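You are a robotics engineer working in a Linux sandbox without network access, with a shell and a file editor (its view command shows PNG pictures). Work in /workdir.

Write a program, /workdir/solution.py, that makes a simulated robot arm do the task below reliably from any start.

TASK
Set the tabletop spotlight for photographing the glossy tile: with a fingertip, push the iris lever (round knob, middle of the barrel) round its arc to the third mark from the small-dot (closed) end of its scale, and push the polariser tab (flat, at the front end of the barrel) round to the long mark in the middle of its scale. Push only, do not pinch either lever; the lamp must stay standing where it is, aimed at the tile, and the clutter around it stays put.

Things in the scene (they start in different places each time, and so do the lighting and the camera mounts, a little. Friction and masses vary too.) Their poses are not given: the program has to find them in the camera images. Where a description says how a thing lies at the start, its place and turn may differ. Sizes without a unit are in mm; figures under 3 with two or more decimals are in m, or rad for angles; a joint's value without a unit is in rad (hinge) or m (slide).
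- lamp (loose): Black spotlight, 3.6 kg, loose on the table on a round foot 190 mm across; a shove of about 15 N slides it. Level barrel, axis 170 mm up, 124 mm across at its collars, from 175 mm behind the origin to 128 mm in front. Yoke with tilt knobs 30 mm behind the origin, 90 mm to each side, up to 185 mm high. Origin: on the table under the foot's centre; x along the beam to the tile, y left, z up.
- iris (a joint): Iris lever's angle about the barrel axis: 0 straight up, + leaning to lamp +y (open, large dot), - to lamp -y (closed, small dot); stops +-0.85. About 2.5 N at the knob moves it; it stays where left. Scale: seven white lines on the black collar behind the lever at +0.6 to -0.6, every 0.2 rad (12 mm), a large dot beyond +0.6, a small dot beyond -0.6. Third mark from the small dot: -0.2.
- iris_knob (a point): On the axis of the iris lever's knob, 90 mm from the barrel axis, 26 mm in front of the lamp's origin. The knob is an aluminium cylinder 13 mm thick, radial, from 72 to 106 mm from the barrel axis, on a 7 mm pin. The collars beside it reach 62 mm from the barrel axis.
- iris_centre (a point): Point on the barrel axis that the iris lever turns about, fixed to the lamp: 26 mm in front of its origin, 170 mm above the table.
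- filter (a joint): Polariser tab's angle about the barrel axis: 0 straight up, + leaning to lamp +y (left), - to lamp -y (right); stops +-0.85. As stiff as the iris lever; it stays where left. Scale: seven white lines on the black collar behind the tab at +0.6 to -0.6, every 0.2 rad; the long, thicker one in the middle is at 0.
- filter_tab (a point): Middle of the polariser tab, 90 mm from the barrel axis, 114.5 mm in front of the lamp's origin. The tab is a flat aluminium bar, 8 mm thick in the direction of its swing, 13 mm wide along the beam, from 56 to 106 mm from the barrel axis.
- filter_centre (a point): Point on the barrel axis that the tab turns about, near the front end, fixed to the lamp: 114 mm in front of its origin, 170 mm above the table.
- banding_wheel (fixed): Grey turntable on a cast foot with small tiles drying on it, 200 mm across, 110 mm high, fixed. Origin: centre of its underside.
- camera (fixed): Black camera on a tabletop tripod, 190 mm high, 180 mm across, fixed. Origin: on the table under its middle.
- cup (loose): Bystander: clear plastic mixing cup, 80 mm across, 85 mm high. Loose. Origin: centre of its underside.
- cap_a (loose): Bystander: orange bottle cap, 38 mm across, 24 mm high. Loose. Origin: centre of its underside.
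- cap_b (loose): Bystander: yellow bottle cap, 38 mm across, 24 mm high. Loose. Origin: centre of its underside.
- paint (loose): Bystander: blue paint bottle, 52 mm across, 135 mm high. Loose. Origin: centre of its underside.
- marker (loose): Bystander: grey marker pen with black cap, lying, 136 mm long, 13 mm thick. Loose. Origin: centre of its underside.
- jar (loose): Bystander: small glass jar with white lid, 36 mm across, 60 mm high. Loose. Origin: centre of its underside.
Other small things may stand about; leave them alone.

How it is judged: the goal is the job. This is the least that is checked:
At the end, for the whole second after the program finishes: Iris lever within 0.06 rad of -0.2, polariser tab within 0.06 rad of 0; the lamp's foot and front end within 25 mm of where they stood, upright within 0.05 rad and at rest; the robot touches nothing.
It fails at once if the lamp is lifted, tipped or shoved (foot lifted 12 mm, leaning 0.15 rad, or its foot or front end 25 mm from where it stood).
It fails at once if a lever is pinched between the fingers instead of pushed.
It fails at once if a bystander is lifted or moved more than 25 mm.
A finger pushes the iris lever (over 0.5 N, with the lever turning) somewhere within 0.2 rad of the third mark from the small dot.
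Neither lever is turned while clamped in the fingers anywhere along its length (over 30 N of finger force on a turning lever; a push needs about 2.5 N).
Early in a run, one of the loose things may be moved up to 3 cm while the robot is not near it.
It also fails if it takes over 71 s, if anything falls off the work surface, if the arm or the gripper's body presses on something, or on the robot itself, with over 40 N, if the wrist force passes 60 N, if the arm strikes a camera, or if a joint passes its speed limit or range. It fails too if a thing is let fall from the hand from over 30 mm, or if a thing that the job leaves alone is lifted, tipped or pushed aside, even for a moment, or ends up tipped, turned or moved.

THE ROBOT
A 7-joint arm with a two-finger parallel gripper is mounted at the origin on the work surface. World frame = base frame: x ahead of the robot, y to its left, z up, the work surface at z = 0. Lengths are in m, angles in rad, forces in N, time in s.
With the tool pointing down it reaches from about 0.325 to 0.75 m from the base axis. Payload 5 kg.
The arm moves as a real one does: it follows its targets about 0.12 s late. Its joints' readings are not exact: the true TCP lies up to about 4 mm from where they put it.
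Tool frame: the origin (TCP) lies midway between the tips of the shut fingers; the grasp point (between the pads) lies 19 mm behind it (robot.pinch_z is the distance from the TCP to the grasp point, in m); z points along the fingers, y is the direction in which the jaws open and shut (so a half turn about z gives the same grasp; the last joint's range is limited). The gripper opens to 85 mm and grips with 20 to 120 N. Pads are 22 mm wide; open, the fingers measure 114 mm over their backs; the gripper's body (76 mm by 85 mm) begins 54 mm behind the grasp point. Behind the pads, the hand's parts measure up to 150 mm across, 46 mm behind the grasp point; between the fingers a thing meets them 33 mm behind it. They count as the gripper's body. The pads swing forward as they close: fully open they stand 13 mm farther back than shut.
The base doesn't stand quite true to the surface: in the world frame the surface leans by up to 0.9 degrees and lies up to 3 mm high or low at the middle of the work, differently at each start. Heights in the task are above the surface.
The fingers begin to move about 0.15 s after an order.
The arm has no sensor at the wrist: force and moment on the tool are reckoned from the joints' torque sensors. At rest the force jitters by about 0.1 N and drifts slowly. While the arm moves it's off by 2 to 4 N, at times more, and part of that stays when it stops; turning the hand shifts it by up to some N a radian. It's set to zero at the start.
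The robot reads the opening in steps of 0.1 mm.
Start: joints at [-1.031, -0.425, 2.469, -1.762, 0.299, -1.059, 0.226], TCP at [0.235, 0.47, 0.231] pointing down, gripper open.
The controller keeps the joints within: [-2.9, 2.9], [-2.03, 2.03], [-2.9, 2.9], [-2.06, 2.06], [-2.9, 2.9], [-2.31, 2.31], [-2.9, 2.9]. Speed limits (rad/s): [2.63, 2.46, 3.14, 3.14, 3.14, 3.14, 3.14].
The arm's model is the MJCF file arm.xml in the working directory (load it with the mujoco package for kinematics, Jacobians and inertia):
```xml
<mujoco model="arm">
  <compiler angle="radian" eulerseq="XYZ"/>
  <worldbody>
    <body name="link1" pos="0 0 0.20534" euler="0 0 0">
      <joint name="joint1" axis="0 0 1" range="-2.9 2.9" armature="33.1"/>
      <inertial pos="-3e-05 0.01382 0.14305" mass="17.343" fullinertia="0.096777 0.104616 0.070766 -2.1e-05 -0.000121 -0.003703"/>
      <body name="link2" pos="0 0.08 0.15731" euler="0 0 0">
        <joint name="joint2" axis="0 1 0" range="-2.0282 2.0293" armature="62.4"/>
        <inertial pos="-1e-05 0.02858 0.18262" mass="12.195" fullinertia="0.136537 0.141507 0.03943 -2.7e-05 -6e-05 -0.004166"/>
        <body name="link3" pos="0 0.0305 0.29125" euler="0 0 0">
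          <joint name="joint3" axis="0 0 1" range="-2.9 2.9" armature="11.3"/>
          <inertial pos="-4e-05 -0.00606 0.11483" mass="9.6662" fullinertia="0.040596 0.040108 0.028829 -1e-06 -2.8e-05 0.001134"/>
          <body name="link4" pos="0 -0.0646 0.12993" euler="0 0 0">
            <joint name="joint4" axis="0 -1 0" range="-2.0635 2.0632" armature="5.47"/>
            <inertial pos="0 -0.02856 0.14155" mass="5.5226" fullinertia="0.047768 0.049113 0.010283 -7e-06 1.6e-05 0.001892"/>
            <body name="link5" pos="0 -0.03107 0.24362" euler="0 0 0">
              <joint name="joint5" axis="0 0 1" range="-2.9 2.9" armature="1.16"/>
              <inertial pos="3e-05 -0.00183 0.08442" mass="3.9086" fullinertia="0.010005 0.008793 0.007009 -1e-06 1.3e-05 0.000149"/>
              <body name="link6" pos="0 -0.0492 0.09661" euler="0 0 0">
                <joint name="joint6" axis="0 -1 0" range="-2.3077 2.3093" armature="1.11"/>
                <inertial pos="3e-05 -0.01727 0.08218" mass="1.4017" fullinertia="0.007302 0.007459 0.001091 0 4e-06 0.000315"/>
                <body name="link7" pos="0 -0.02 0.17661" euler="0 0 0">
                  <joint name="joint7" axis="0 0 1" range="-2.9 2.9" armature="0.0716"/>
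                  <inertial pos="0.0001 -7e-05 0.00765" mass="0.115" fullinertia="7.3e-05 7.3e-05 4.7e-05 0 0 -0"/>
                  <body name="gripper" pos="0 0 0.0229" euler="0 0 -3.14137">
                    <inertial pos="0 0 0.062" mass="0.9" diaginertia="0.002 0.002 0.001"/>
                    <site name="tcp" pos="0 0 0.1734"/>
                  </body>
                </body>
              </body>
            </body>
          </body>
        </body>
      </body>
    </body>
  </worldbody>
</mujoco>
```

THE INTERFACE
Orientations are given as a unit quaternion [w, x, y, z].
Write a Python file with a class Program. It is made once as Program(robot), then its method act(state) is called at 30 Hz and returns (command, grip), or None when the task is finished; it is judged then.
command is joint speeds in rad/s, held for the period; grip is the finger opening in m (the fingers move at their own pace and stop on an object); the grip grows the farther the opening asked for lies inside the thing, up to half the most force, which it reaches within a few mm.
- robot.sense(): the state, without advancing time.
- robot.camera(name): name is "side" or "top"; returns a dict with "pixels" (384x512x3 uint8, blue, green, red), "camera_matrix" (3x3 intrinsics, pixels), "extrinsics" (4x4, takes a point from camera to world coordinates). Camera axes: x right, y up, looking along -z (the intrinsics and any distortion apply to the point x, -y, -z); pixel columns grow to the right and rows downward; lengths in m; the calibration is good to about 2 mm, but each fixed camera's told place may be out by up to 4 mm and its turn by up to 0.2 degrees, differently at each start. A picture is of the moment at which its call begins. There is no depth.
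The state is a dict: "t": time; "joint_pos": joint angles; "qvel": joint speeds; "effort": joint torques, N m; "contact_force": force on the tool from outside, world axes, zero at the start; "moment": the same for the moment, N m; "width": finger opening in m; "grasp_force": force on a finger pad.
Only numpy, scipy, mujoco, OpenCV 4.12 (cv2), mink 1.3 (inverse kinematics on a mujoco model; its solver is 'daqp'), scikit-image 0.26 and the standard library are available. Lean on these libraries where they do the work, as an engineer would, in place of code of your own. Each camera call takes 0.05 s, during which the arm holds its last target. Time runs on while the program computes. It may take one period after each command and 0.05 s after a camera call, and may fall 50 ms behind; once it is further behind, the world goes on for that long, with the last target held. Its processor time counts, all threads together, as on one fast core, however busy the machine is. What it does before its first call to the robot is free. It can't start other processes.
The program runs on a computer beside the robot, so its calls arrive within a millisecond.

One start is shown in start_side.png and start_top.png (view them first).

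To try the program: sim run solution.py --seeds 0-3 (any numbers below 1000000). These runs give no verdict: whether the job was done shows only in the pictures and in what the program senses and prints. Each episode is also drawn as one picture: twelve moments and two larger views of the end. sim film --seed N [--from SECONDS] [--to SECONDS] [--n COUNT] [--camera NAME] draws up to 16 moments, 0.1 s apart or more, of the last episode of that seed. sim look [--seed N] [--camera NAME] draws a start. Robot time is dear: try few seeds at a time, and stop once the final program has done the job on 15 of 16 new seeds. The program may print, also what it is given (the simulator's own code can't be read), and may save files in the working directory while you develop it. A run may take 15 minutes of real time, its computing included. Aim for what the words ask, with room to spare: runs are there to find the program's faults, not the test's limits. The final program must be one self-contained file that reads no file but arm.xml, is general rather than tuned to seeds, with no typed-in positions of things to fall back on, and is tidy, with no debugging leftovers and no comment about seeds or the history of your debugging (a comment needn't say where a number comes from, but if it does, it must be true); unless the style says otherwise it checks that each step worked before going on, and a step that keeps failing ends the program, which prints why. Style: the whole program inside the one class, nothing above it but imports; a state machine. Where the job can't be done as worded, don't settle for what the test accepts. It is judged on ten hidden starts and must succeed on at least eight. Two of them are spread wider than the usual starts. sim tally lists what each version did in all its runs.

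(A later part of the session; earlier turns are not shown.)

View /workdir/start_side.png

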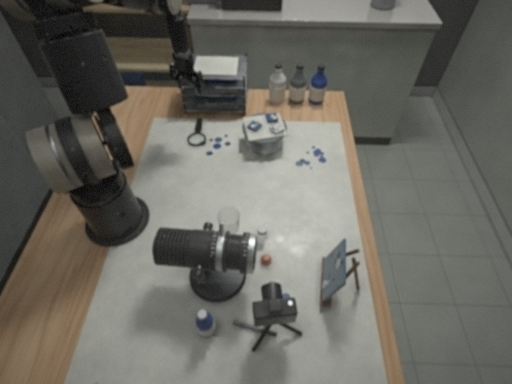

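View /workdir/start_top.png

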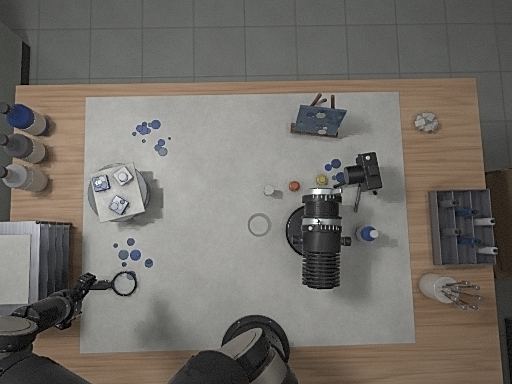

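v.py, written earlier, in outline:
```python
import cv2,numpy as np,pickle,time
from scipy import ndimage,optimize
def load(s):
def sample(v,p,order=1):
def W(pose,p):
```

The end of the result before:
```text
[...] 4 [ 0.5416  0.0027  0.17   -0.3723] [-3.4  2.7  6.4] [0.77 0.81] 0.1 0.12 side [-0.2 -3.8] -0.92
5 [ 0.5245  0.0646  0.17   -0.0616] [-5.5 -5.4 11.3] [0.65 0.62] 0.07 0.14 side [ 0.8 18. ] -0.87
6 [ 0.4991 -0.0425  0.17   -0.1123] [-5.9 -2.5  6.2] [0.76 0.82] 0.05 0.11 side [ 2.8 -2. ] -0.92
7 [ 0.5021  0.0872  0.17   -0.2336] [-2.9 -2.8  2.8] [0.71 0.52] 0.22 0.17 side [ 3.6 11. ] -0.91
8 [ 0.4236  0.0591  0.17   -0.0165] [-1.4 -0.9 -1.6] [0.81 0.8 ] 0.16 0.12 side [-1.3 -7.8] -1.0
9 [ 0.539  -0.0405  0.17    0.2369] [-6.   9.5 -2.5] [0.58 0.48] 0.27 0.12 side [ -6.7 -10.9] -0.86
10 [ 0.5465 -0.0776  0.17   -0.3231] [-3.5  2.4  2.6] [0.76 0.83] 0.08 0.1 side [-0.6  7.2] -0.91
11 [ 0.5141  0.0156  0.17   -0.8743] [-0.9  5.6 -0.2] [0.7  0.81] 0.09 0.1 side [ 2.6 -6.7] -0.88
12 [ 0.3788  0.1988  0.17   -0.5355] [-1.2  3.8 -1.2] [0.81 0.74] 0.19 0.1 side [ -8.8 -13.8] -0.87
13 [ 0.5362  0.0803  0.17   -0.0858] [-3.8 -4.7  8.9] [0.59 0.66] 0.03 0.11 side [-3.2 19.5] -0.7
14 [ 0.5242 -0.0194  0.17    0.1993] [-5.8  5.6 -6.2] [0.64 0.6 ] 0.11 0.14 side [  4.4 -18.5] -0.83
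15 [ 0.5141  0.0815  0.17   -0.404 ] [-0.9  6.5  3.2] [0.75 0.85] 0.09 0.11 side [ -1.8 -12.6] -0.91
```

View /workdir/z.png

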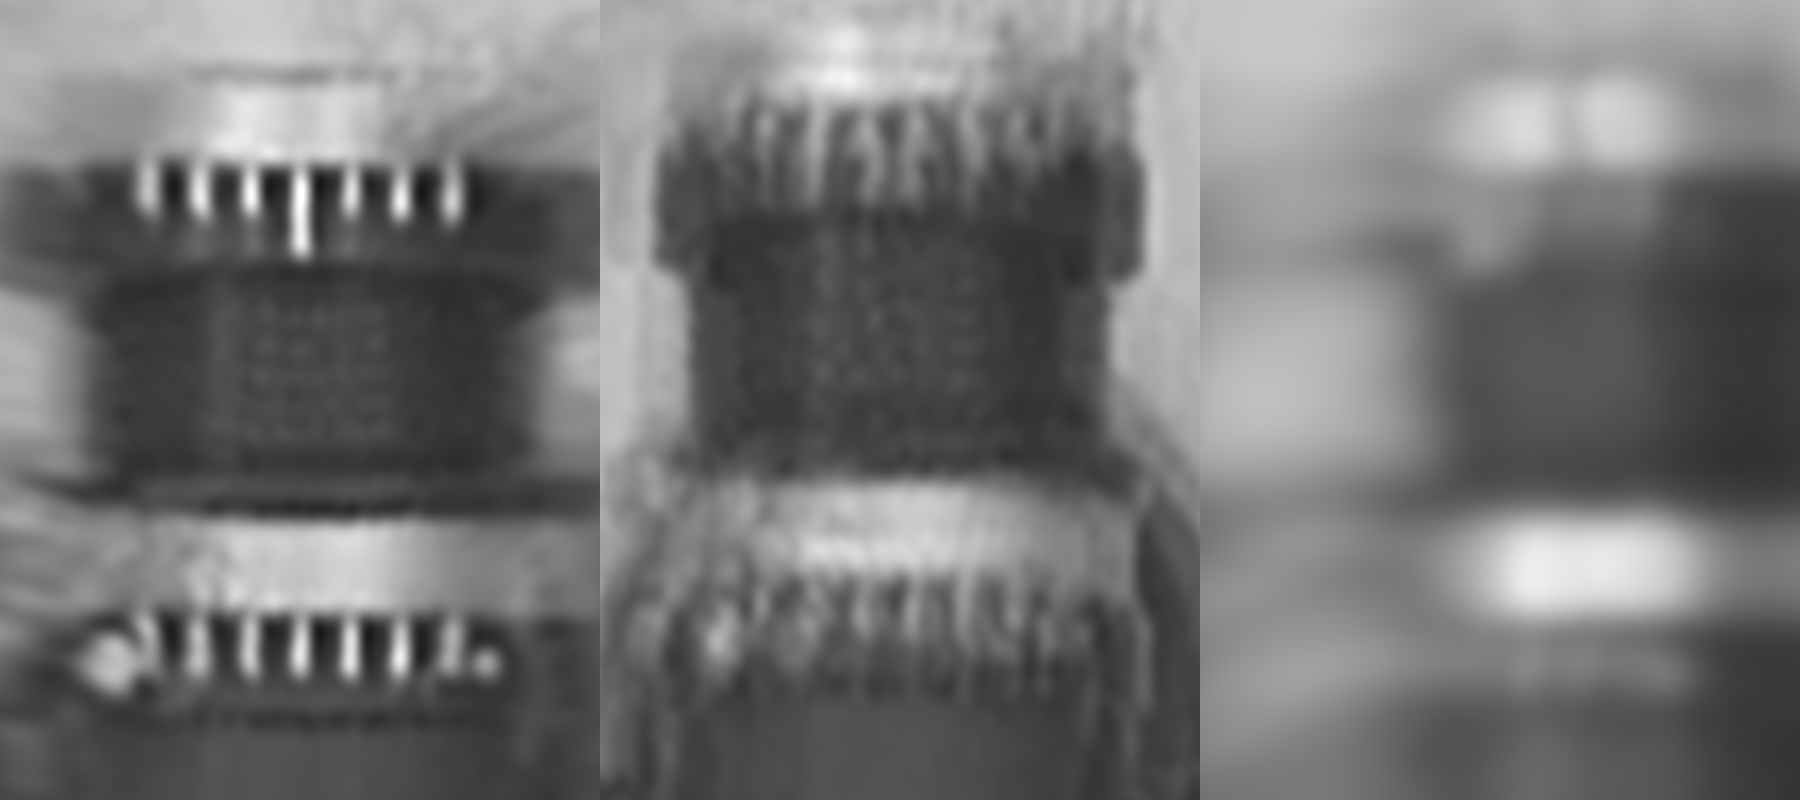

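```bash
cd /workdir; cat > v3.py <<'E'
from v import *
P=np.load('data/fine.npy')
out=[]
for n in ('top','side'):
  U=[]
  for s in (0,2,3,4,6,8,10,11,12,15):
    v=load(s)[n];p=P[s]
    eye=-np.linalg.solve(v[1][:,:3],v[1][:,3])-p[:3]
    ey=-np.sin(p[3])*eye[0]+np.cos(p[3])*eye[1]
    a0=np.arctan2(ey,eye[2]);da=np.arccos(.06/np.hypot(ey,eye[2]))
    R,X=np.meshgrid(np.arange(.1,-.1,-.00025),np.arange(-.2,.15,.00025),indexing='ij')
    a=a0+np.sign(R)*da
    U.append(sample(v,W(p,np.stack([X,abs(R)*np.sin(a),abs(R)*np.cos(a)],-1)),3))
  out.append(np.mean(U,0))
cv2.imwrite('z.png',(1.4*np.vstack(out)).clip(0,255).astype('u1'))
E
python3 v3.py
```

View /workdir/z.png

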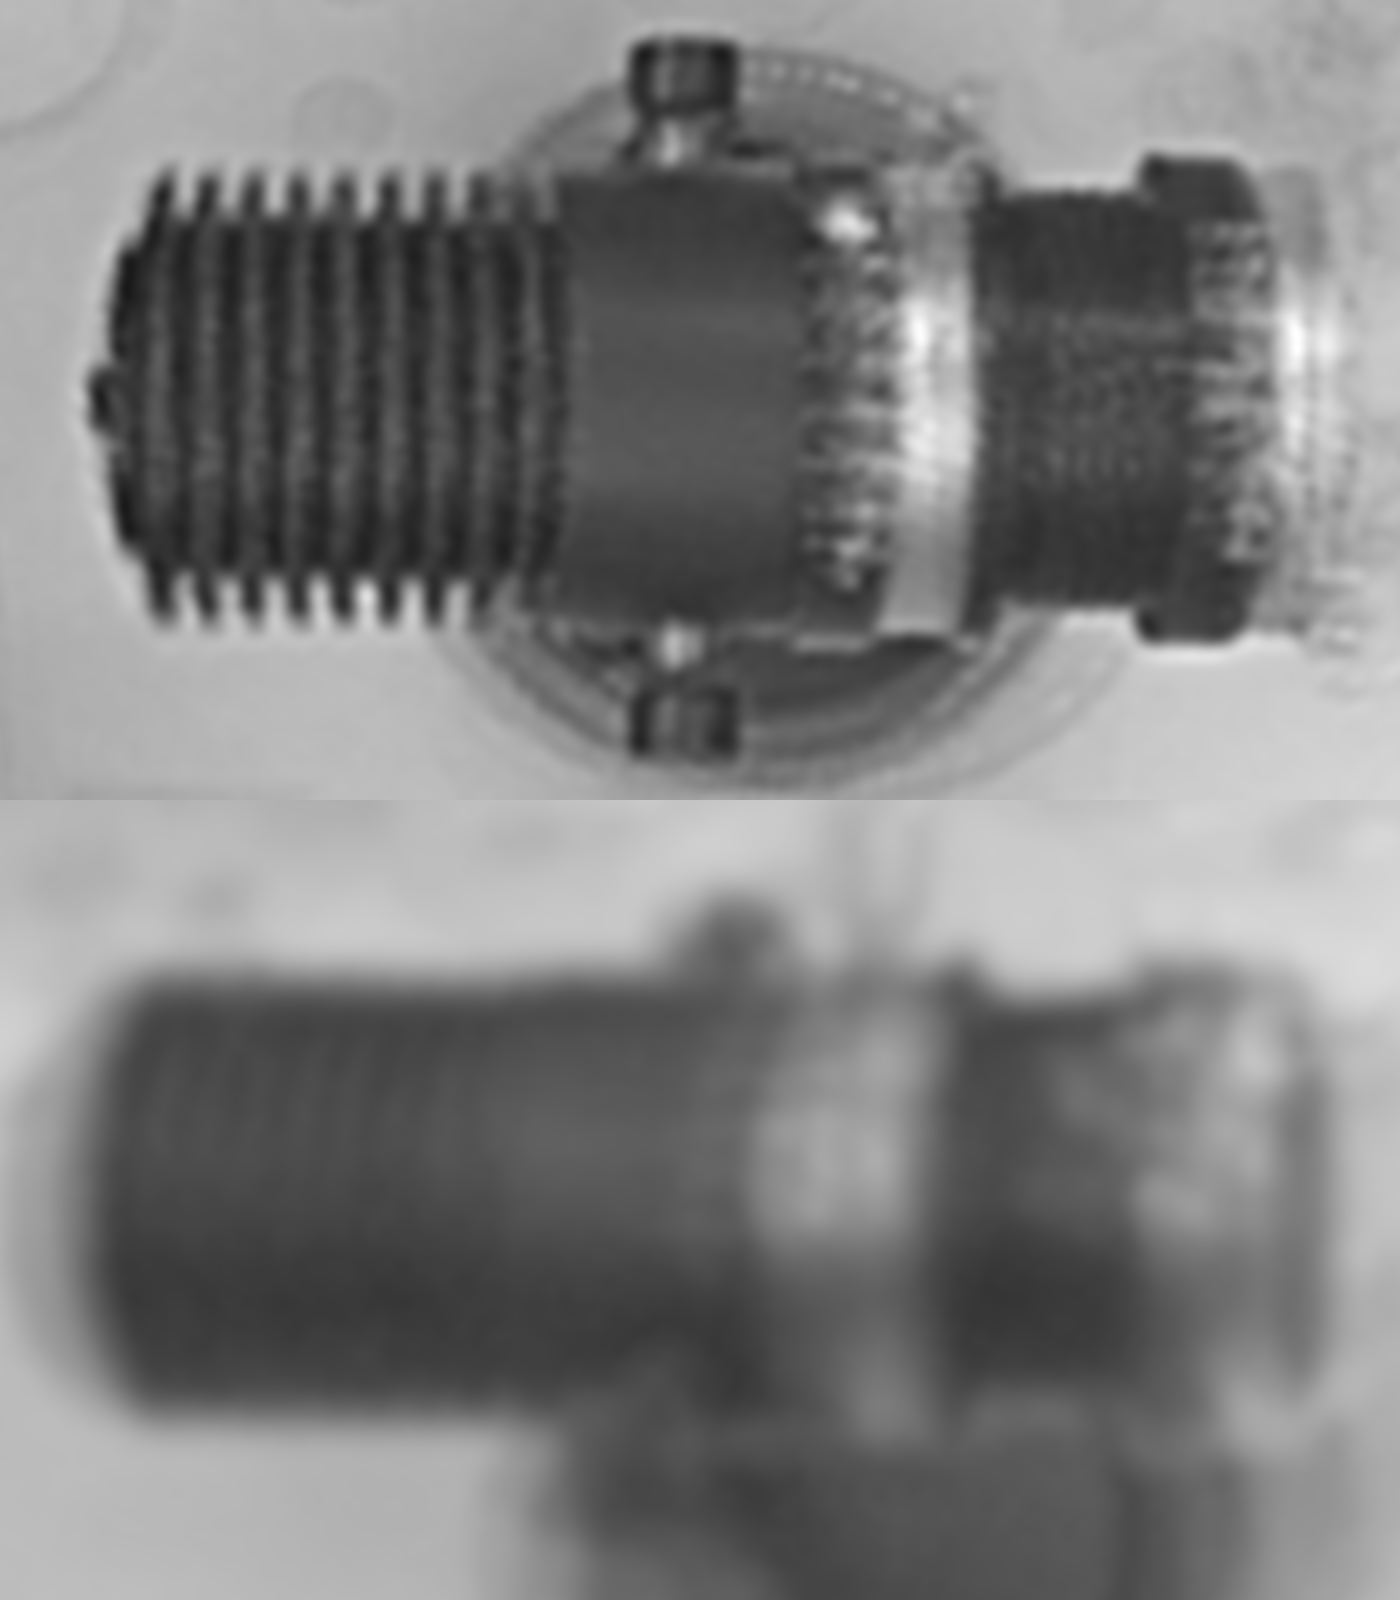

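```bash
cd /workdir; cat > base.py <<'E'
import cv2
import mink
import mujoco
import numpy as np
from scipy import ndimage, optimize
from scipy.spatial.transform import Rotation


class Program:
    DT = 1 / 30
    AXIS_HEIGHT = 0.170
    COLLAR_RADIUS = 0.062
    WAIST_RADIUS = 0.052
    OUTLINE = ((-0.162, -0.070, 0.045), (-0.162, -0.070, 0.057),
               (0.048, 0.082, WAIST_RADIUS), (0.088, 0.106, COLLAR_RADIUS))

    def __init__(self, robot):
        self.robot = robot
        model = mujoco.MjModel.from_xml_path("arm.xml")
        self.ordered = mink.Configuration(model)
        self.measured = mink.Configuration(model)
        self.tool_task = mink.FrameTask("tcp", "site", 1.0, 0.3)
        self.limits = [mink.ConfigurationLimit(model, min_distance_from_limits=0.05)]
        self.skin_points, self.skin_shade = self.barrel_pattern()
        self.steps = None

    def photograph(self, name, frames=2):
        """Return a log-brightness image and its 3x4 projection matrix."""
        shots = [self.robot.camera(name) for _ in range(frames)]
        grey = np.mean([cv2.cvtColor(s["pixels"], cv2.COLOR_BGR2GRAY) for s in shots], axis=0)
        projection = (shots[0]["camera_matrix"] @ np.diag([1, -1, -1])
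                      @ np.linalg.inv(shots[0]["extrinsics"])[:3])
        return np.log(grey + 30).astype(np.float32), projection

    @staticmethod
    def sample(view, points):
        """Image values at world points."""
        image, projection = view
        u, v, w = np.moveaxis(points @ projection[:, :3].T + projection[:, 3], -1, 0)
        return ndimage.map_coordinates(image, [v / w, u / w], order=1, mode="nearest")

    @staticmethod
    def turn(yaw):
        return Rotation.from_rotvec([0, 0, yaw]).as_matrix()

    def to_world(self, pose, points):
        return np.asarray(points) @ self.turn(pose[3]).T + pose[:3]

    def to_barrel(self, pose, points):
        return (np.asarray(points) - pose[:3]) @ self.turn(pose[3])

    @staticmethod
    def on_barrel(x, radius, angle):
        return np.stack(np.broadcast_arrays(x, radius * np.sin(angle), radius * np.cos(angle)), -1)

    @staticmethod
    def correlation(a, b):
        a, b = a - a.mean(), b - b.mean()
        return (a * b).sum() / (np.sqrt((a * a).sum() * (b * b).sum()) + 1e-9)

    def barrel_pattern(self):
        """Points on the barrel's top and their shade: two rings, two scales, two dots."""
        x, angle = np.meshgrid(np.arange(-0.02, 0.119, 0.0015), np.linspace(-0.9, 0.9, 73),
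                               indexing="ij")
        rings = (abs(x - 0.026) < 0.009) | (x > 0.1075)
        ticks = (abs(angle - 0.2 * np.round(angle / 0.2)) < 0.01) & (abs(angle) < 0.7)
        marks = ticks & ((abs(x - 0.0105) < 0.006) | (abs(x - 0.102) < 0.0055))
        marks |= (abs(angle) < 0.01) & (abs(x - 0.098) < 0.0095)
        dots = np.hypot(x - 0.0075, (angle - 0.75) * self.COLLAR_RADIUS) < 0.005
        dots |= np.hypot(x - 0.0075, (angle + 0.75) * self.COLLAR_RADIUS) < 0.0025
        shade = ndimage.gaussian_filter(1.0 * rings + 1.3 * marks + dots, 0.9)
        return self.on_barrel(x, self.COLLAR_RADIUS, angle), shade

    def pattern_scores(self, view, pose):
        """How well the whole pattern, and its fine marks alone, match at a pose."""
        seen = self.sample(view, self.to_world(pose, self.skin_points))
        x = self.skin_points[:, 0, 0]
        rows = (abs(x - 0.009) < 0.007) | (abs(x - 0.097) < 0.009)
        fine = [a[rows] - ndimage.uniform_filter1d(a[rows], 9) for a in (seen, self.skin_shade)]
        return self.correlation(seen, self.skin_shade), self.correlation(*fine)

    def outline_score(self, view, pose):
        """Mean step in brightness across the barrel's outline at a pose."""
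        eye = self.to_barrel(pose, -np.linalg.solve(view[1][:, :3], view[1][:, 3]))
        x, radius = np.array([(x, r) for start, end, r in self.OUTLINE
                              for x in np.arange(start, end, 0.002)]).T
        grazing = np.arccos(radius / np.hypot(eye[1], eye[2]))
        angle = np.arctan2(eye[1], eye[2]) + np.array([grazing, -grazing])
        across = np.array([-0.004, -0.002, 0.002, 0.004])[:, None, None]
        seen = self.sample(view, self.to_world(pose, self.on_barrel(x, radius + across, angle)))
        return 2 * np.mean(seen * np.sign(across))

    def rough_poses(self, view):
        """Best template match for the barrel in a plan view, and the best facing the other way."""
        cell, half = 0.005, 42
        gx, gy = np.meshgrid(np.arange(0, 1.05, cell), np.arange(-0.7, 0.7, cell), indexing="ij")
        plan = self.sample(view, np.dstack([gx, gy, np.full_like(gx, self.AXIS_HEIGHT + 0.03)]))
        u, v = np.mgrid[-half:half + 1, -half:half + 1] * cell
        found = []
        for yaw in np.arange(-np.pi, np.pi, np.pi / 36):
            x, y = u * np.cos(yaw) + v * np.sin(yaw), v * np.cos(yaw) - u * np.sin(yaw)
            body = (x > -0.17) & (x < 0.128) & (abs(y) < 0.056)
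            dark = body & (abs(x - 0.026) > 0.01) & (x < 0.106)
            around = (x > -0.195) & (x < 0.14) & (abs(y) < 0.085) & (abs(x) > 0.07)
            light = (body | around) & ~dark
            template = (light / light.sum() - dark / dark.sum()).astype(np.float32)
            _, score, _, (j, i) = cv2.minMaxLoc(
                cv2.matchTemplate(plan, template, cv2.TM_CCORR))
            centre = i + half, j + half
            found.append((score, gx[centre], gy[centre], self.AXIS_HEIGHT, yaw))
        poses = np.array(sorted(found, reverse=True))[:, 1:]
        return poses[0], poses[np.cos(poses[:, 3] - poses[0, 3]) < 0][0]

    @staticmethod
    def polish(score, pose, step):
        """The pose near the one given, slid and turned on the table, that scores highest."""
        axes = np.array([[1, 0, 0, 0], [0, 1, 0, 0], [0, 0, 0, 10]])
        simplex = np.vstack([np.zeros(3), step * np.eye(3)])
        best = optimize.minimize(
            lambda d: -score(pose + d @ axes), simplex[0], method="Nelder-Mead",
            options={"initial_simplex": simplex, "xatol": 1e-4, "fatol": 1e-2})
        return pose + best.x @ axes

    def fit_shape(self, view, pose):
        return self.polish(
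            lambda p: self.pattern_scores(view, p)[0] + 2 * self.outline_score(view, p), pose, 0.005)

    def find_lamp(self, view):
        """Pose of the barrel in the top view, and how well its marks match there."""
        def score(pose):
            return sum(self.pattern_scores(view, pose)) + 2 * self.outline_score(view, pose)
        pose = max((self.polish(score, self.fit_shape(view, rough), 0.001)
                    for rough in self.rough_poses(view)), key=score)
        return pose, min(self.pattern_scores(view, pose))
E
cat > tv.py <<'E'
import pickle,time,sys,numpy as np,importlib
P=importlib.import_module(sys.argv[1]).Program
class R:
    def __init__(s,k): s.d=pickle.load(open(f'data/s{k}.pkl','rb'));s.i=0
    def camera(s,n): s.i+=1;return s.d[n][s.i%6]
np.set_printoptions(precision=4,suppress=True,linewidth=200)
for k in range(16):
    p=P(R(k));t=time.process_time();v=p.photograph('top');a,q=p.find_lamp(v);w=p.photograph('side');b=p.fit_shape(w,a);t=time.process_time()-t
    m=[.064,0,0]
    print(k,a,np.round(p.pattern_scores(v,a),2),round(p.outline_score(v,a),2),'shape',((p.fit_shape(v,a)-a)*1e3).round(1),'side',(p.to_barrel(a,p.to_world(b,m))-m).round(4)*1e3,round(b[3]-a[3],3),round(p.pattern_scores(w,b)[0],2),round(t,2))
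E
python3 tv.py base
```

```text
0 [ 0.6132 -0.0722  0.17   -0.8694] [0.78 0.85] 0.45 shape [-0.2  0.1  0.  -1.4] side [ 0.7 -4.6  0. ] -0.026 0.53 0.19
1 [0.4207 0.2105 0.17   0.2985] [0.67 0.87] 0.48 shape [0.2 0.1 0.  0.2] side [ -0.7 -39.2   0. ] -0.16 0.74 0.23
2 [ 0.4675 -0.0145  0.17    0.0602] [0.66 0.79] 0.44 shape [ 0.4  0.2  0.  -0.1] side [-0.5  0.7  0. ] 0.016 0.41 0.2
3 [ 0.4809 -0.0892  0.17   -0.2916] [0.7  0.83] 0.46 shape [0.3 0.  0.  0.8] side [ 3.8 -3.8  0. ] -0.039 0.43 0.2
4 [ 0.5423  0.003   0.17   -0.38  ] [0.8  0.86] 0.43 shape [-0.1 -0.1  0.  -1.1] side [  2.  -14.1   0. ] -0.068 0.68 0.21
5 [ 0.5273  0.0781  0.17   -0.1982] [0.75 0.82] 0.44 shape [ 0.   0.1  0.  -0.8] side [1.  3.3 0. ] -0.027 0.61 0.22
6 [ 0.4995 -0.0427  0.17   -0.1084] [0.79 0.87] 0.27 shape [ 0.5 -0.2  0.  -1.9] side [ 2.6 -6.9  0. ] -0.044 0.68 0.19
7 [ 0.5055  0.0998  0.17   -0.2475] [0.76 0.85] 0.46 shape [0.3 0.2 0.  1.9] side [1.  1.5 0. ] -0.042 0.62 0.2
8 [ 0.4239  0.0584  0.17   -0.0069] [0.84 0.87] 0.4 shape [ 0.5 -0.1  0.  -0.8] side [ -0.3 -22.4   0. ] -0.059 0.83 0.2
9 [ 0.542  -0.053   0.17    0.2521] [0.7  0.81] 0.44 shape [ 0.1 -0.3  0.   0.8] side [-7.5 -1.9  0. ] -0.033 0.49 0.19
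10 [ 0.5467 -0.078   0.17   -0.3182] [0.79 0.87] 0.34 shape [ 0.3 -0.1  0.   1.2] side [-2.   2.8  0. ] -0.028 0.57 0.18
11 [ 0.5139  0.015   0.17   -0.8677] [0.71 0.84] 0.41 shape [ 0.  -0.   0.   0.8] side [5.9 1.  0. ] -0.004 0.58 0.19
12 [ 0.3799  0.1997  0.17   -0.5535] [0.84 0.87] 0.35 shape [ 0.5 -0.3  0.  -0.6] side [-1.5 -5.5  0. ] -0.021 0.59 0.19
13 [ 0.5392  0.0931  0.17   -0.2142] [0.72 0.85] 0.33 shape [ 0.3 -0.   0.  -1.7] side [-4.  -0.4  0. ] -0.043 0.45 0.19
14 [ 0.5277 -0.0319  0.17    0.3266] [0.75 0.83] 0.43 shape [ 0.  -0.1  0.  -0.1] side [-2.1 -8.2  0. ] -0.009 0.6 0.18
15 [ 0.5148  0.0818  0.17   -0.4121] [0.76 0.89] 0.29 shape [ 0.4  0.1  0.  -0.7] side [  3.2 -20.3   0. ] -0.059 0.63 0.19
```

```bash
cd /workdir; cat > motion.txt <<'E'

    def tip(self):
        """Measured fingertip position in the barrel's frame."""
        return self.to_barrel(self.pose, self.tool(self.measured).translation())

    def aim(self):
        """Ordered fingertip position in the barrel's frame."""
        return self.to_barrel(self.pose, self.tool(self.ordered).translation())

    def force(self):
        return self.state["contact_force"] @ self.turn(self.pose[3])

    @staticmethod
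    def tool(configuration):
        return configuration.get_transform_frame_to_world("tcp", "site")

    def servo(self, position, rotation):
        """Joint speeds that take the ordered tool pose to a world pose in one period."""
        self.tool_task.set_target(mink.SE3.from_rotation_and_translation(rotation, position))
        speeds = mink.solve_ik(self.ordered, [self.tool_task], self.DT, "daqp",
                               damping=1e-4, limits=self.limits)
        speeds /= max(1.0, abs(speeds).max() / 1.5)
        self.ordered.integrate_inplace(speeds, self.DT)
        return speeds

    def step_to(self, point):
        return self.servo(self.to_world(self.pose, point), self.rotation)

    def hold(self, seconds):
        for _ in range(round(seconds / self.DT)):
            yield np.zeros(7)

    def ease(self, seconds):
        """Progress from 0 to 1, one value per period, starting and ending at rest."""
        return (1 - np.cos(np.linspace(0, np.pi, round(seconds / self.DT) + 1)[1:])) / 2

    def move(self, point):
        start = self.aim()
        for s in self.ease(0.15 + 2.6 * np.sqrt(np.linalg.norm(point - start))):
            yield self.step_to(start + s * (point - start))

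    def swing(self, position, rotation):
        """Move round the base, on a spiral, to a world pose."""
        start = self.tool(self.ordered)
        first, last = (np.array([np.hypot(x, y), np.arctan2(y, x), z])
                       for x, y, z in (start.translation(), position))
        twist = rotation.minus(start.rotation())
        seconds = 0.6 + max(np.linalg.norm(position - start.translation()) / 0.3,
                            np.linalg.norm(twist) / 1.0)
        for s in self.ease(seconds):
            radius, bearing, z = first + s * (last - first)
            yield self.servo(self.turn(bearing) @ [radius, 0, z], start.rotation().plus(s * twist))
E
cat > exp.txt <<'E'

    def act(self, state):
        self.state=state; self.measured.update(np.array(state["joint_pos"]))
        if self.steps is None:
            self.ordered.update(np.array(state["joint_pos"])); self.steps=self.run(); self.log=[]; self.pose=None
        if self.pose is not None: self.log.append(np.r_[state['t'],self.tip(),self.aim(),self.force(),state['moment'],state['joint_pos'],state['qvel'],state['effort']])
        c=next(self.steps,None)
        if c is None:
            np.save('data/log.npy',self.log); return None
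        return c,0.0
    def touch(self,d,L,v=.006):
        d=np.array(d,float);s=self.aim();F=[]
        for x in np.arange(0,L,v*self.DT):
            yield self.step_to(s+d*x)
            F.append(-self.force()@d)
            if len(F)>20 and F[-1]-np.median(F[-12:-4])>2.5: break
        p=self.tip();print(p*1e3,self.aim()*1e3,x,np.round(F[-8:],1))
        yield self.step_to(p)
        yield from self.move(p-d*.003)
    def run(self):
        self.pose,q=self.find_lamp(self.photograph('top'))
        r0=self.tool(self.ordered).rotation();print(r0.as_matrix())
        self.rotation=min((mink.SO3.from_matrix(self.turn(self.pose[3])@np.diag([k,-k,-1.])) for k in (1,-1)),key=lambda r:np.linalg.norm(r.minus(r0)))
        yield from self.swing(self.tool(self.ordered).translation()+[0,0,.09],r0)
        yield from self.swing(self.to_world(self.pose,[.064,0,.135]),self.rotation)
        print(self.state)
        yield from self.move([.064,0,.07]); yield from self.touch([0,0,-1],.03)
        z=self.aim()[2]-.055
        yield from self.touch([1,0,0],.02)
        yield from self.move([.064,0,.07+z])
        for k in (1,-1):
            yield from self.move([.064,k*.06,.07+z]);yield from self.move([.064,k*.06,.04+z])
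            yield from self.touch([0,-k,0],.03)
            yield from self.move([.064,k*.05,.07+z])
        yield from self.move([.064,-.05,.13]);yield from self.move([.026,.1,.13])
        path=lambda a:np.array([.026,.106*np.sin(a)+.015,.09*np.cos(a)+z])
        yield from self.move(path(.85));yield from self.hold(1)
        for a in np.arange(.85,-.15,-.2*self.DT): yield self.step_to(path(a))
        yield from self.hold(1)
        yield from self.move(self.aim()+[0,.008,0]);yield from self.hold(1)
        yield from self.move(self.aim()+[0,0,.05])
E
cat base.py motion.txt exp.txt > exp.py; sim run exp.py --seeds 2
cat > pl.py <<'E'
import numpy as np,sys,cv2
L=np.load(sys.argv[1]);
if len(sys.argv)>2: L=L[(L[:,0]>float(sys.argv[2]))&(L[:,0]<float(sys.argv[3]))]
t=L[:,0];out=[]
for nm,Y in (('tip',L[:,1:4].clip(-.15,.15)*1e3),('aim-tip',(L[:,4:7]-L[:,1:4]).clip(-.003,.003)*1e3),('F',L[:,7:10]),('M',L[:,10:13])):
    H=500 if nm=='F' else 250;im=np.full((H,1900,3),255,'u1');lo,hi=Y.min(),Y.max()
    fx=lambda t:40+(t-L[0,0])/(L[-1,0]-L[0,0])*1850;fy=lambda y:H-15-(y-lo)/(hi-lo)*(H-25)
    for k in range(int(t[0])+1,int(t[-1])+1): cv2.line(im,(int(fx(k)),0),(int(fx(k)),H),(225,)*3);cv2.putText(im,str(k),(int(fx(k)),H-2),0,.4,0)
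    st=min(s for s in (.1,.2,.5,1,2,5,10,20,50) if (hi-lo)/s<H/28)
    for y in np.arange(np.ceil(lo/st)*st,hi,st): cv2.line(im,(40,int(fy(y))),(1900,int(fy(y))),(225,)*3);cv2.putText(im,f'{y:.1f}',(0,int(fy(y))),0,.35,0)
    for i,c in enumerate([(0,0,255),(0,150,0),(255,0,0)]): cv2.polylines(im,[np.c_[fx(t),fy(Y[:,i])].astype('i4')],False,c,1,16)
    cv2.putText(im,nm,(60,15),0,.6,0);out.append(im)
cv2.imwrite('z.png',np.vstack(out))
E
python3 pl.py data/log.npy; ls pics
```

View /workdir/z.png

```text
seed 2: ran (35.32 s, 0.12 s of it while the program computed)
  peaks (forces smoothed over 0.04 s; joint_speed as a share of its limit): {'wrist_N': 25.29, 'joint_speed': 0.28}
  printed:
    [[ 4.47295327e-01  8.94386312e-01  1.21629871e-04]
     [ 8.94386236e-01 -4.47295222e-01 -4.95766058e-04]
     [-3.89001916e-04  3.30537924e-04 -9.99999870e-01]]
    {'t': 3.5833, 'joint_pos': array([-2.04572991, -0.43000093,  2.23339718, -1.60853185,  0.35025273,
           -1.27630963,  0.06616682]), 'qvel': array([-0.07774518, -0.00603342, -0.00323308,  0.0014256 ,  0.01105064,
            0.00335045, -0.01619533]), 'effort': array([ 22.50853917,  48.52656907, -14.22988143,  28.78401621,
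             0.69228195,   1.62535829,  -0.10136657]), 'contact_force': array([ 0.1497579 , -1.70274143,  2.51385985]), 'moment': array([-0.18313895,  0.02836922,  0.02566501]), 'grasp_force': 0.0, 'width': 0.0}
    [ 6.40822317e+01 -2.20618522e-02  5.02219797e+01] [6.39997876e+01 1.30468382e-05 4.94006843e+01] 0.0206 [ 0.7 -0.1 -0.3 -0.9 -0.7 -0.7 -0.8  6.5]
    [68.34691543 -0.18545297 53.41242258] [ 6.90814599e+01 -2.19392720e-02  5.32217557e+01] 0.005 [ 0.2  0.4 -0.1 -0.5 -0.3 -0.5  1.5  3.3]
    [64.07508151 40.35840112 38.36178553] [63.99972911 39.6001434  38.22224487] 0.0204 [-0.4 -0.8 -0.5 -0.4  0.6  1.1  1.6  2.4]
    [ 64.04873158 -37.52304048  38.40714912] [ 64.00009368 -36.6001702   38.22208576] 0.0234 [1.8 1.8 1.6 1.  1.3 2.6 3.8 5. ]
seed 2 drawn, picture: /workdir/pics/film_17_2.png
1 run
film_17_2.png
look_1.png
look_2.png
look_3.png
look_4.png
look_5.png
look_6.png
look_7.png
look_8.png
```

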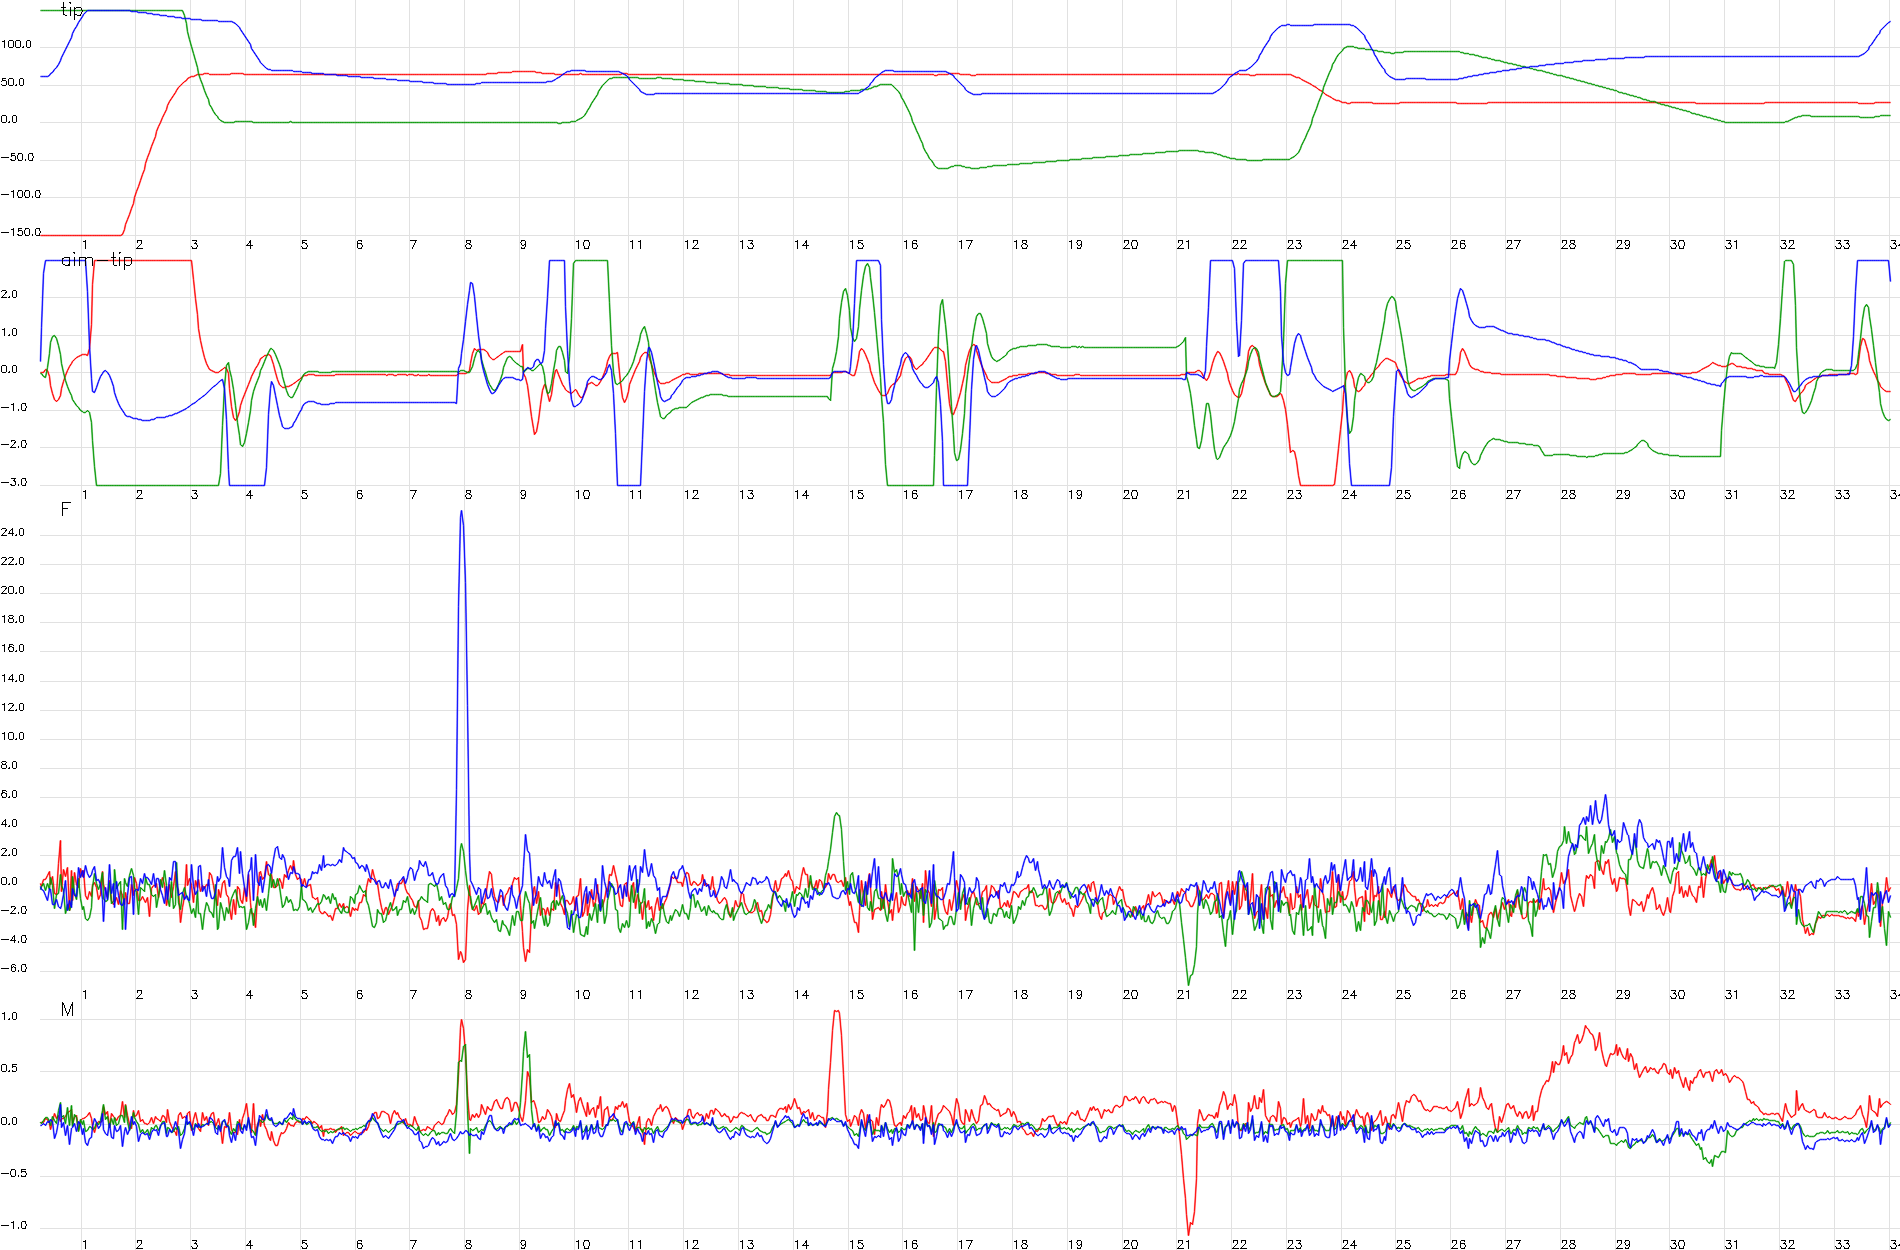

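View /workdir/pics/film_17_2.png

```bash
cd /workdir; python3 -c "
import numpy as np
np.set_printoptions(precision=2,suppress=True,linewidth=200)
L=np.load('data/log.npy');t=L[:,0]
m=((t>5)&(t<7.7))|((t>11.5)&(t<14.4))|((t>17.5)&(t<20.8))|((t>26)&(t<27.3))
print(L[m,7:13].std(0));print(np.corrcoef(L[m,7:13].T))
for a,b in((14.4,15),(20.9,21.5),(8.9,9.3)):
  m=(t>a)&(t<b);print(np.c_[t[m],L[m,1:7]*1e3,L[m,7:13]])
"
```

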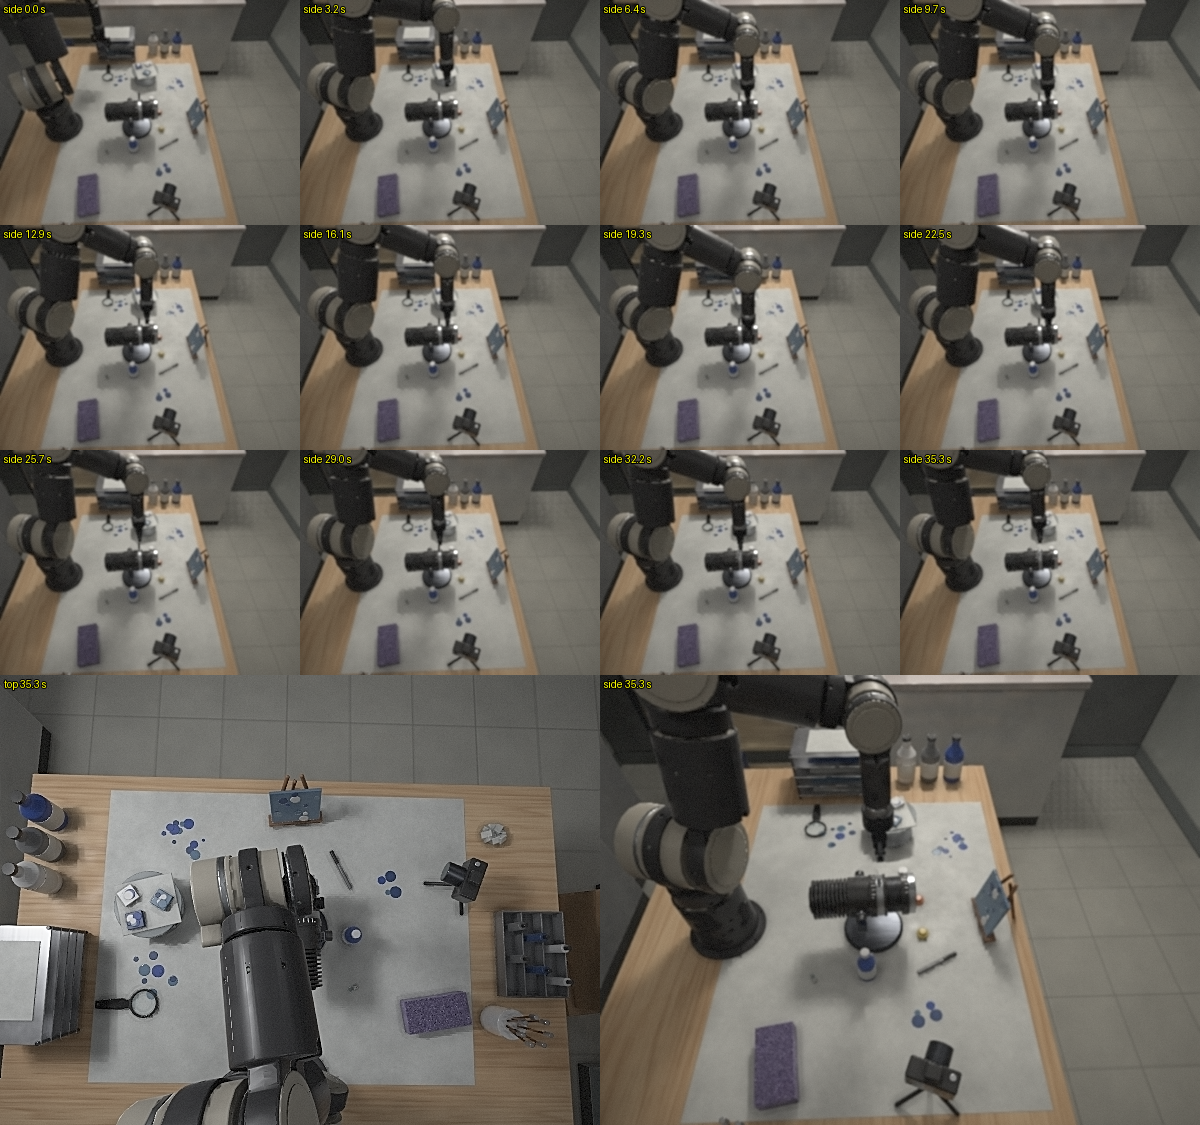

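```text
[0.91 0.77 1.07 0.09 0.04 0.07]
[[ 1.    0.08 -0.14  0.07  0.97  0.99]
 [ 0.08  1.    0.22 -0.52  0.06 -0.  ]
 [-0.14  0.22  1.   -0.94 -0.   -0.15]
 [ 0.07 -0.52 -0.94  1.   -0.04  0.11]
 [ 0.97  0.06 -0.   -0.04  1.    0.97]
 [ 0.99 -0.   -0.15  0.11  0.97  1.  ]]
[[14.42 64.07 41.84 38.38 64.   41.2  38.22  0.29 -0.25 -0.47  0.05  0.01  0.02]
 [14.45 64.07 41.64 38.38 64.   41.   38.22 -0.31 -0.43 -0.67  0.08 -0.01 -0.01]
 [14.48 64.07 41.44 38.38 64.   40.8  38.22  0.3  -0.8  -0.57  0.09  0.01  0.03]
 [14.52 64.07 41.24 38.38 64.   40.6  38.22  0.18 -0.49 -0.7   0.07  0.01  0.01]
 [14.55 64.07 41.04 38.38 64.   40.4  38.22 -0.29 -0.36 -0.5   0.06 -0.01 -0.02]
 [14.58 64.07 40.84 38.38 64.   40.2  38.22 -0.23  0.6   0.09 -0.03 -0.01 -0.03]
 [14.62 64.07 40.65 38.38 64.   40.   38.22  0.14  1.06  0.02  0.12  0.02  0.02]
 [14.65 64.07 40.49 38.37 64.   39.8  38.22  0.73  1.58  0.15  0.33  0.05  0.06]
 [14.68 64.08 40.36 38.36 64.   39.6  38.22  0.35  2.4  -0.17  0.59  0.05  0.03]
 [14.72 64.07 40.24 38.35 64.07 40.36 38.36  0.65  3.56 -0.81  0.89  0.06  0.05]
 [14.75 64.06 40.16 38.34 64.07 40.45 38.36  0.65  4.71 -0.93  1.08  0.05  0.04]
 [14.78 64.06 40.16 38.34 64.07 40.71 38.36  0.19  4.96 -0.99  1.08  0.06  0.02]
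 [14.82 64.06 40.16 38.34 64.07 41.11 38.36  0.12  4.75 -0.95  1.09  0.04  0.02]
 [14.85 64.06 40.17 38.34 64.07 41.6  38.36  0.22  4.73 -0.92  1.06  0.03  0.03]
 [14.88 64.06 40.24 38.34 64.08 42.12 38.36  0.29  3.75 -0.5   0.85  0.03  0.03]
 [14.92 64.06 40.44 38.34 64.08 42.61 38.36 -0.13  1.59 -0.45  0.48 -0.01 -0.02]
 [14.95 64.06 40.76 38.35 64.08 43.01 38.36  0.46 -0.41 -0.73  0.1  -0.    0.02]
 [14.98 64.07 41.21 38.36 64.08 43.27 38.36 -0.69  0.17 -0.3   0.02 -0.02 -0.06]]
[[ 20.92  64.07 -38.67  38.39  64.   -38.    38.22  -1.02  -1.84  -0.56   0.12  -0.04  -0.06]
 [ 20.95  64.07 -38.47  38.38  64.   -37.8   38.22  -1.41  -1.75  -1.14   0.17  -0.05  -0.1 ]
 [ 20.98  64.07 -38.27  38.39  64.   -37.6   38.22  -0.95  -1.58  -1.21   0.15  -0.03  -0.07]
 [ 21.02  64.07 -38.08  38.39  64.   -37.4   38.22  -0.5   -1.02  -0.7    0.03  -0.02  -0.04]
 [ 21.05  64.07 -37.91  38.39  64.   -37.2   38.22  -0.82  -1.35  -1.3   -0.1   -0.05  -0.06]
 [ 21.08  64.06 -37.76  38.39  64.   -37.    38.22  -0.32  -2.63  -1.28  -0.3   -0.05  -0.02]
 [ 21.12  64.06 -37.64  38.4   64.   -36.8   38.22  -0.48  -3.78  -0.72  -0.53  -0.09  -0.05]
 [ 21.15  64.05 -37.52  38.41  64.   -36.6   38.22  -0.58  -5.05  -0.53  -0.71  -0.11  -0.05]
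 [ 21.18  64.04 -37.41  38.42  64.05 -37.52  38.41  -1.13  -5.72  -0.3   -0.87  -0.15  -0.11]
 [ 21.22  64.05 -37.32  38.44  64.05 -37.61  38.41  -1.17  -6.93  -0.41  -1.06  -0.13  -0.11]
 [ 21.25  64.05 -37.31  38.45  64.05 -37.87  38.41  -1.56  -6.28   0.    -0.95  -0.11  -0.1 ]
 [ 21.28  64.06 -37.31  38.45  64.05 -38.27  38.41  -1.54  -6.18  -0.07  -0.96  -0.1   -0.11]
 [ 21.32  64.05 -37.35  38.45  64.05 -38.76  38.41  -1.15  -5.51  -0.14  -0.83  -0.1   -0.08]
 [ 21.35  64.03 -37.49  38.45  64.05 -39.28  38.41  -0.8   -4.27   0.11  -0.52  -0.11  -0.07]
 [ 21.38  64.   -37.76  38.45  64.05 -39.77  38.41  -0.08  -2.01  -0.34   0.    -0.11  -0.03]
 [ 21.42  63.99 -38.16  38.48  64.05 -40.17  38.41  -0.48  -0.45  -1.42   0.14  -0.01  -0.03]
 [ 21.45  64.05 -38.61  38.51  64.05 -40.43  38.41  -1.11  -0.86  -0.73   0.09  -0.03  -0.08]
 [ 21.48  64.14 -39.08  38.56  64.05 -40.52  38.41  -1.03  -1.7    0.28   0.03  -0.03  -0.06]]
[[ 8.92 67.72 -0.32 53.38 68.28 -0.02 53.22  0.49 -2.81 -1.    0.2   0.04  0.06]
 [ 8.95 67.92 -0.27 53.4  68.48 -0.02 53.22  0.32 -1.9  -1.66  0.2  -0.    0.04]
 [ 8.98 68.12 -0.23 53.42 68.68 -0.02 53.22  0.46 -1.84 -0.92  0.15  0.02  0.05]
 [ 9.02 68.32 -0.19 53.43 68.88 -0.02 53.22 -1.46 -2.48 -0.55  0.07  0.2  -0.01]
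 [ 9.05 68.35 -0.19 53.41 69.08 -0.02 53.22 -3.25 -2.49 -0.09  0.03  0.5  -0.01]
 [ 9.08 68.37 -0.19 53.38 68.35 -0.19 53.41 -4.35 -1.67  1.23  0.08  0.7  -0.01]
 [ 9.12 68.38 -0.23 53.34 68.26 -0.19 53.41 -5.32 -0.51  3.44  0.22  0.88  0.  ]
 [ 9.15 68.36 -0.29 53.29 68.   -0.19 53.41 -4.48 -0.94  2.36  0.5   0.64 -0.01]
 [ 9.18 68.36 -0.28 53.3  67.6  -0.19 53.41 -4.7  -1.3   2.09  0.44  0.67 -0.03]
 [ 9.22 68.29 -0.25 53.3  67.11 -0.19 53.41 -1.86 -2.72  0.16  0.2   0.14 -0.06]
 [ 9.25 68.08 -0.23 53.24 66.59 -0.19 53.41 -0.33 -2.52 -1.44  0.23 -0.02 -0.01]
 [ 9.28 67.76 -0.28 53.15 66.1  -0.19 53.41 -0.17 -3.05 -1.04  0.21 -0.01  0.  ]]
```

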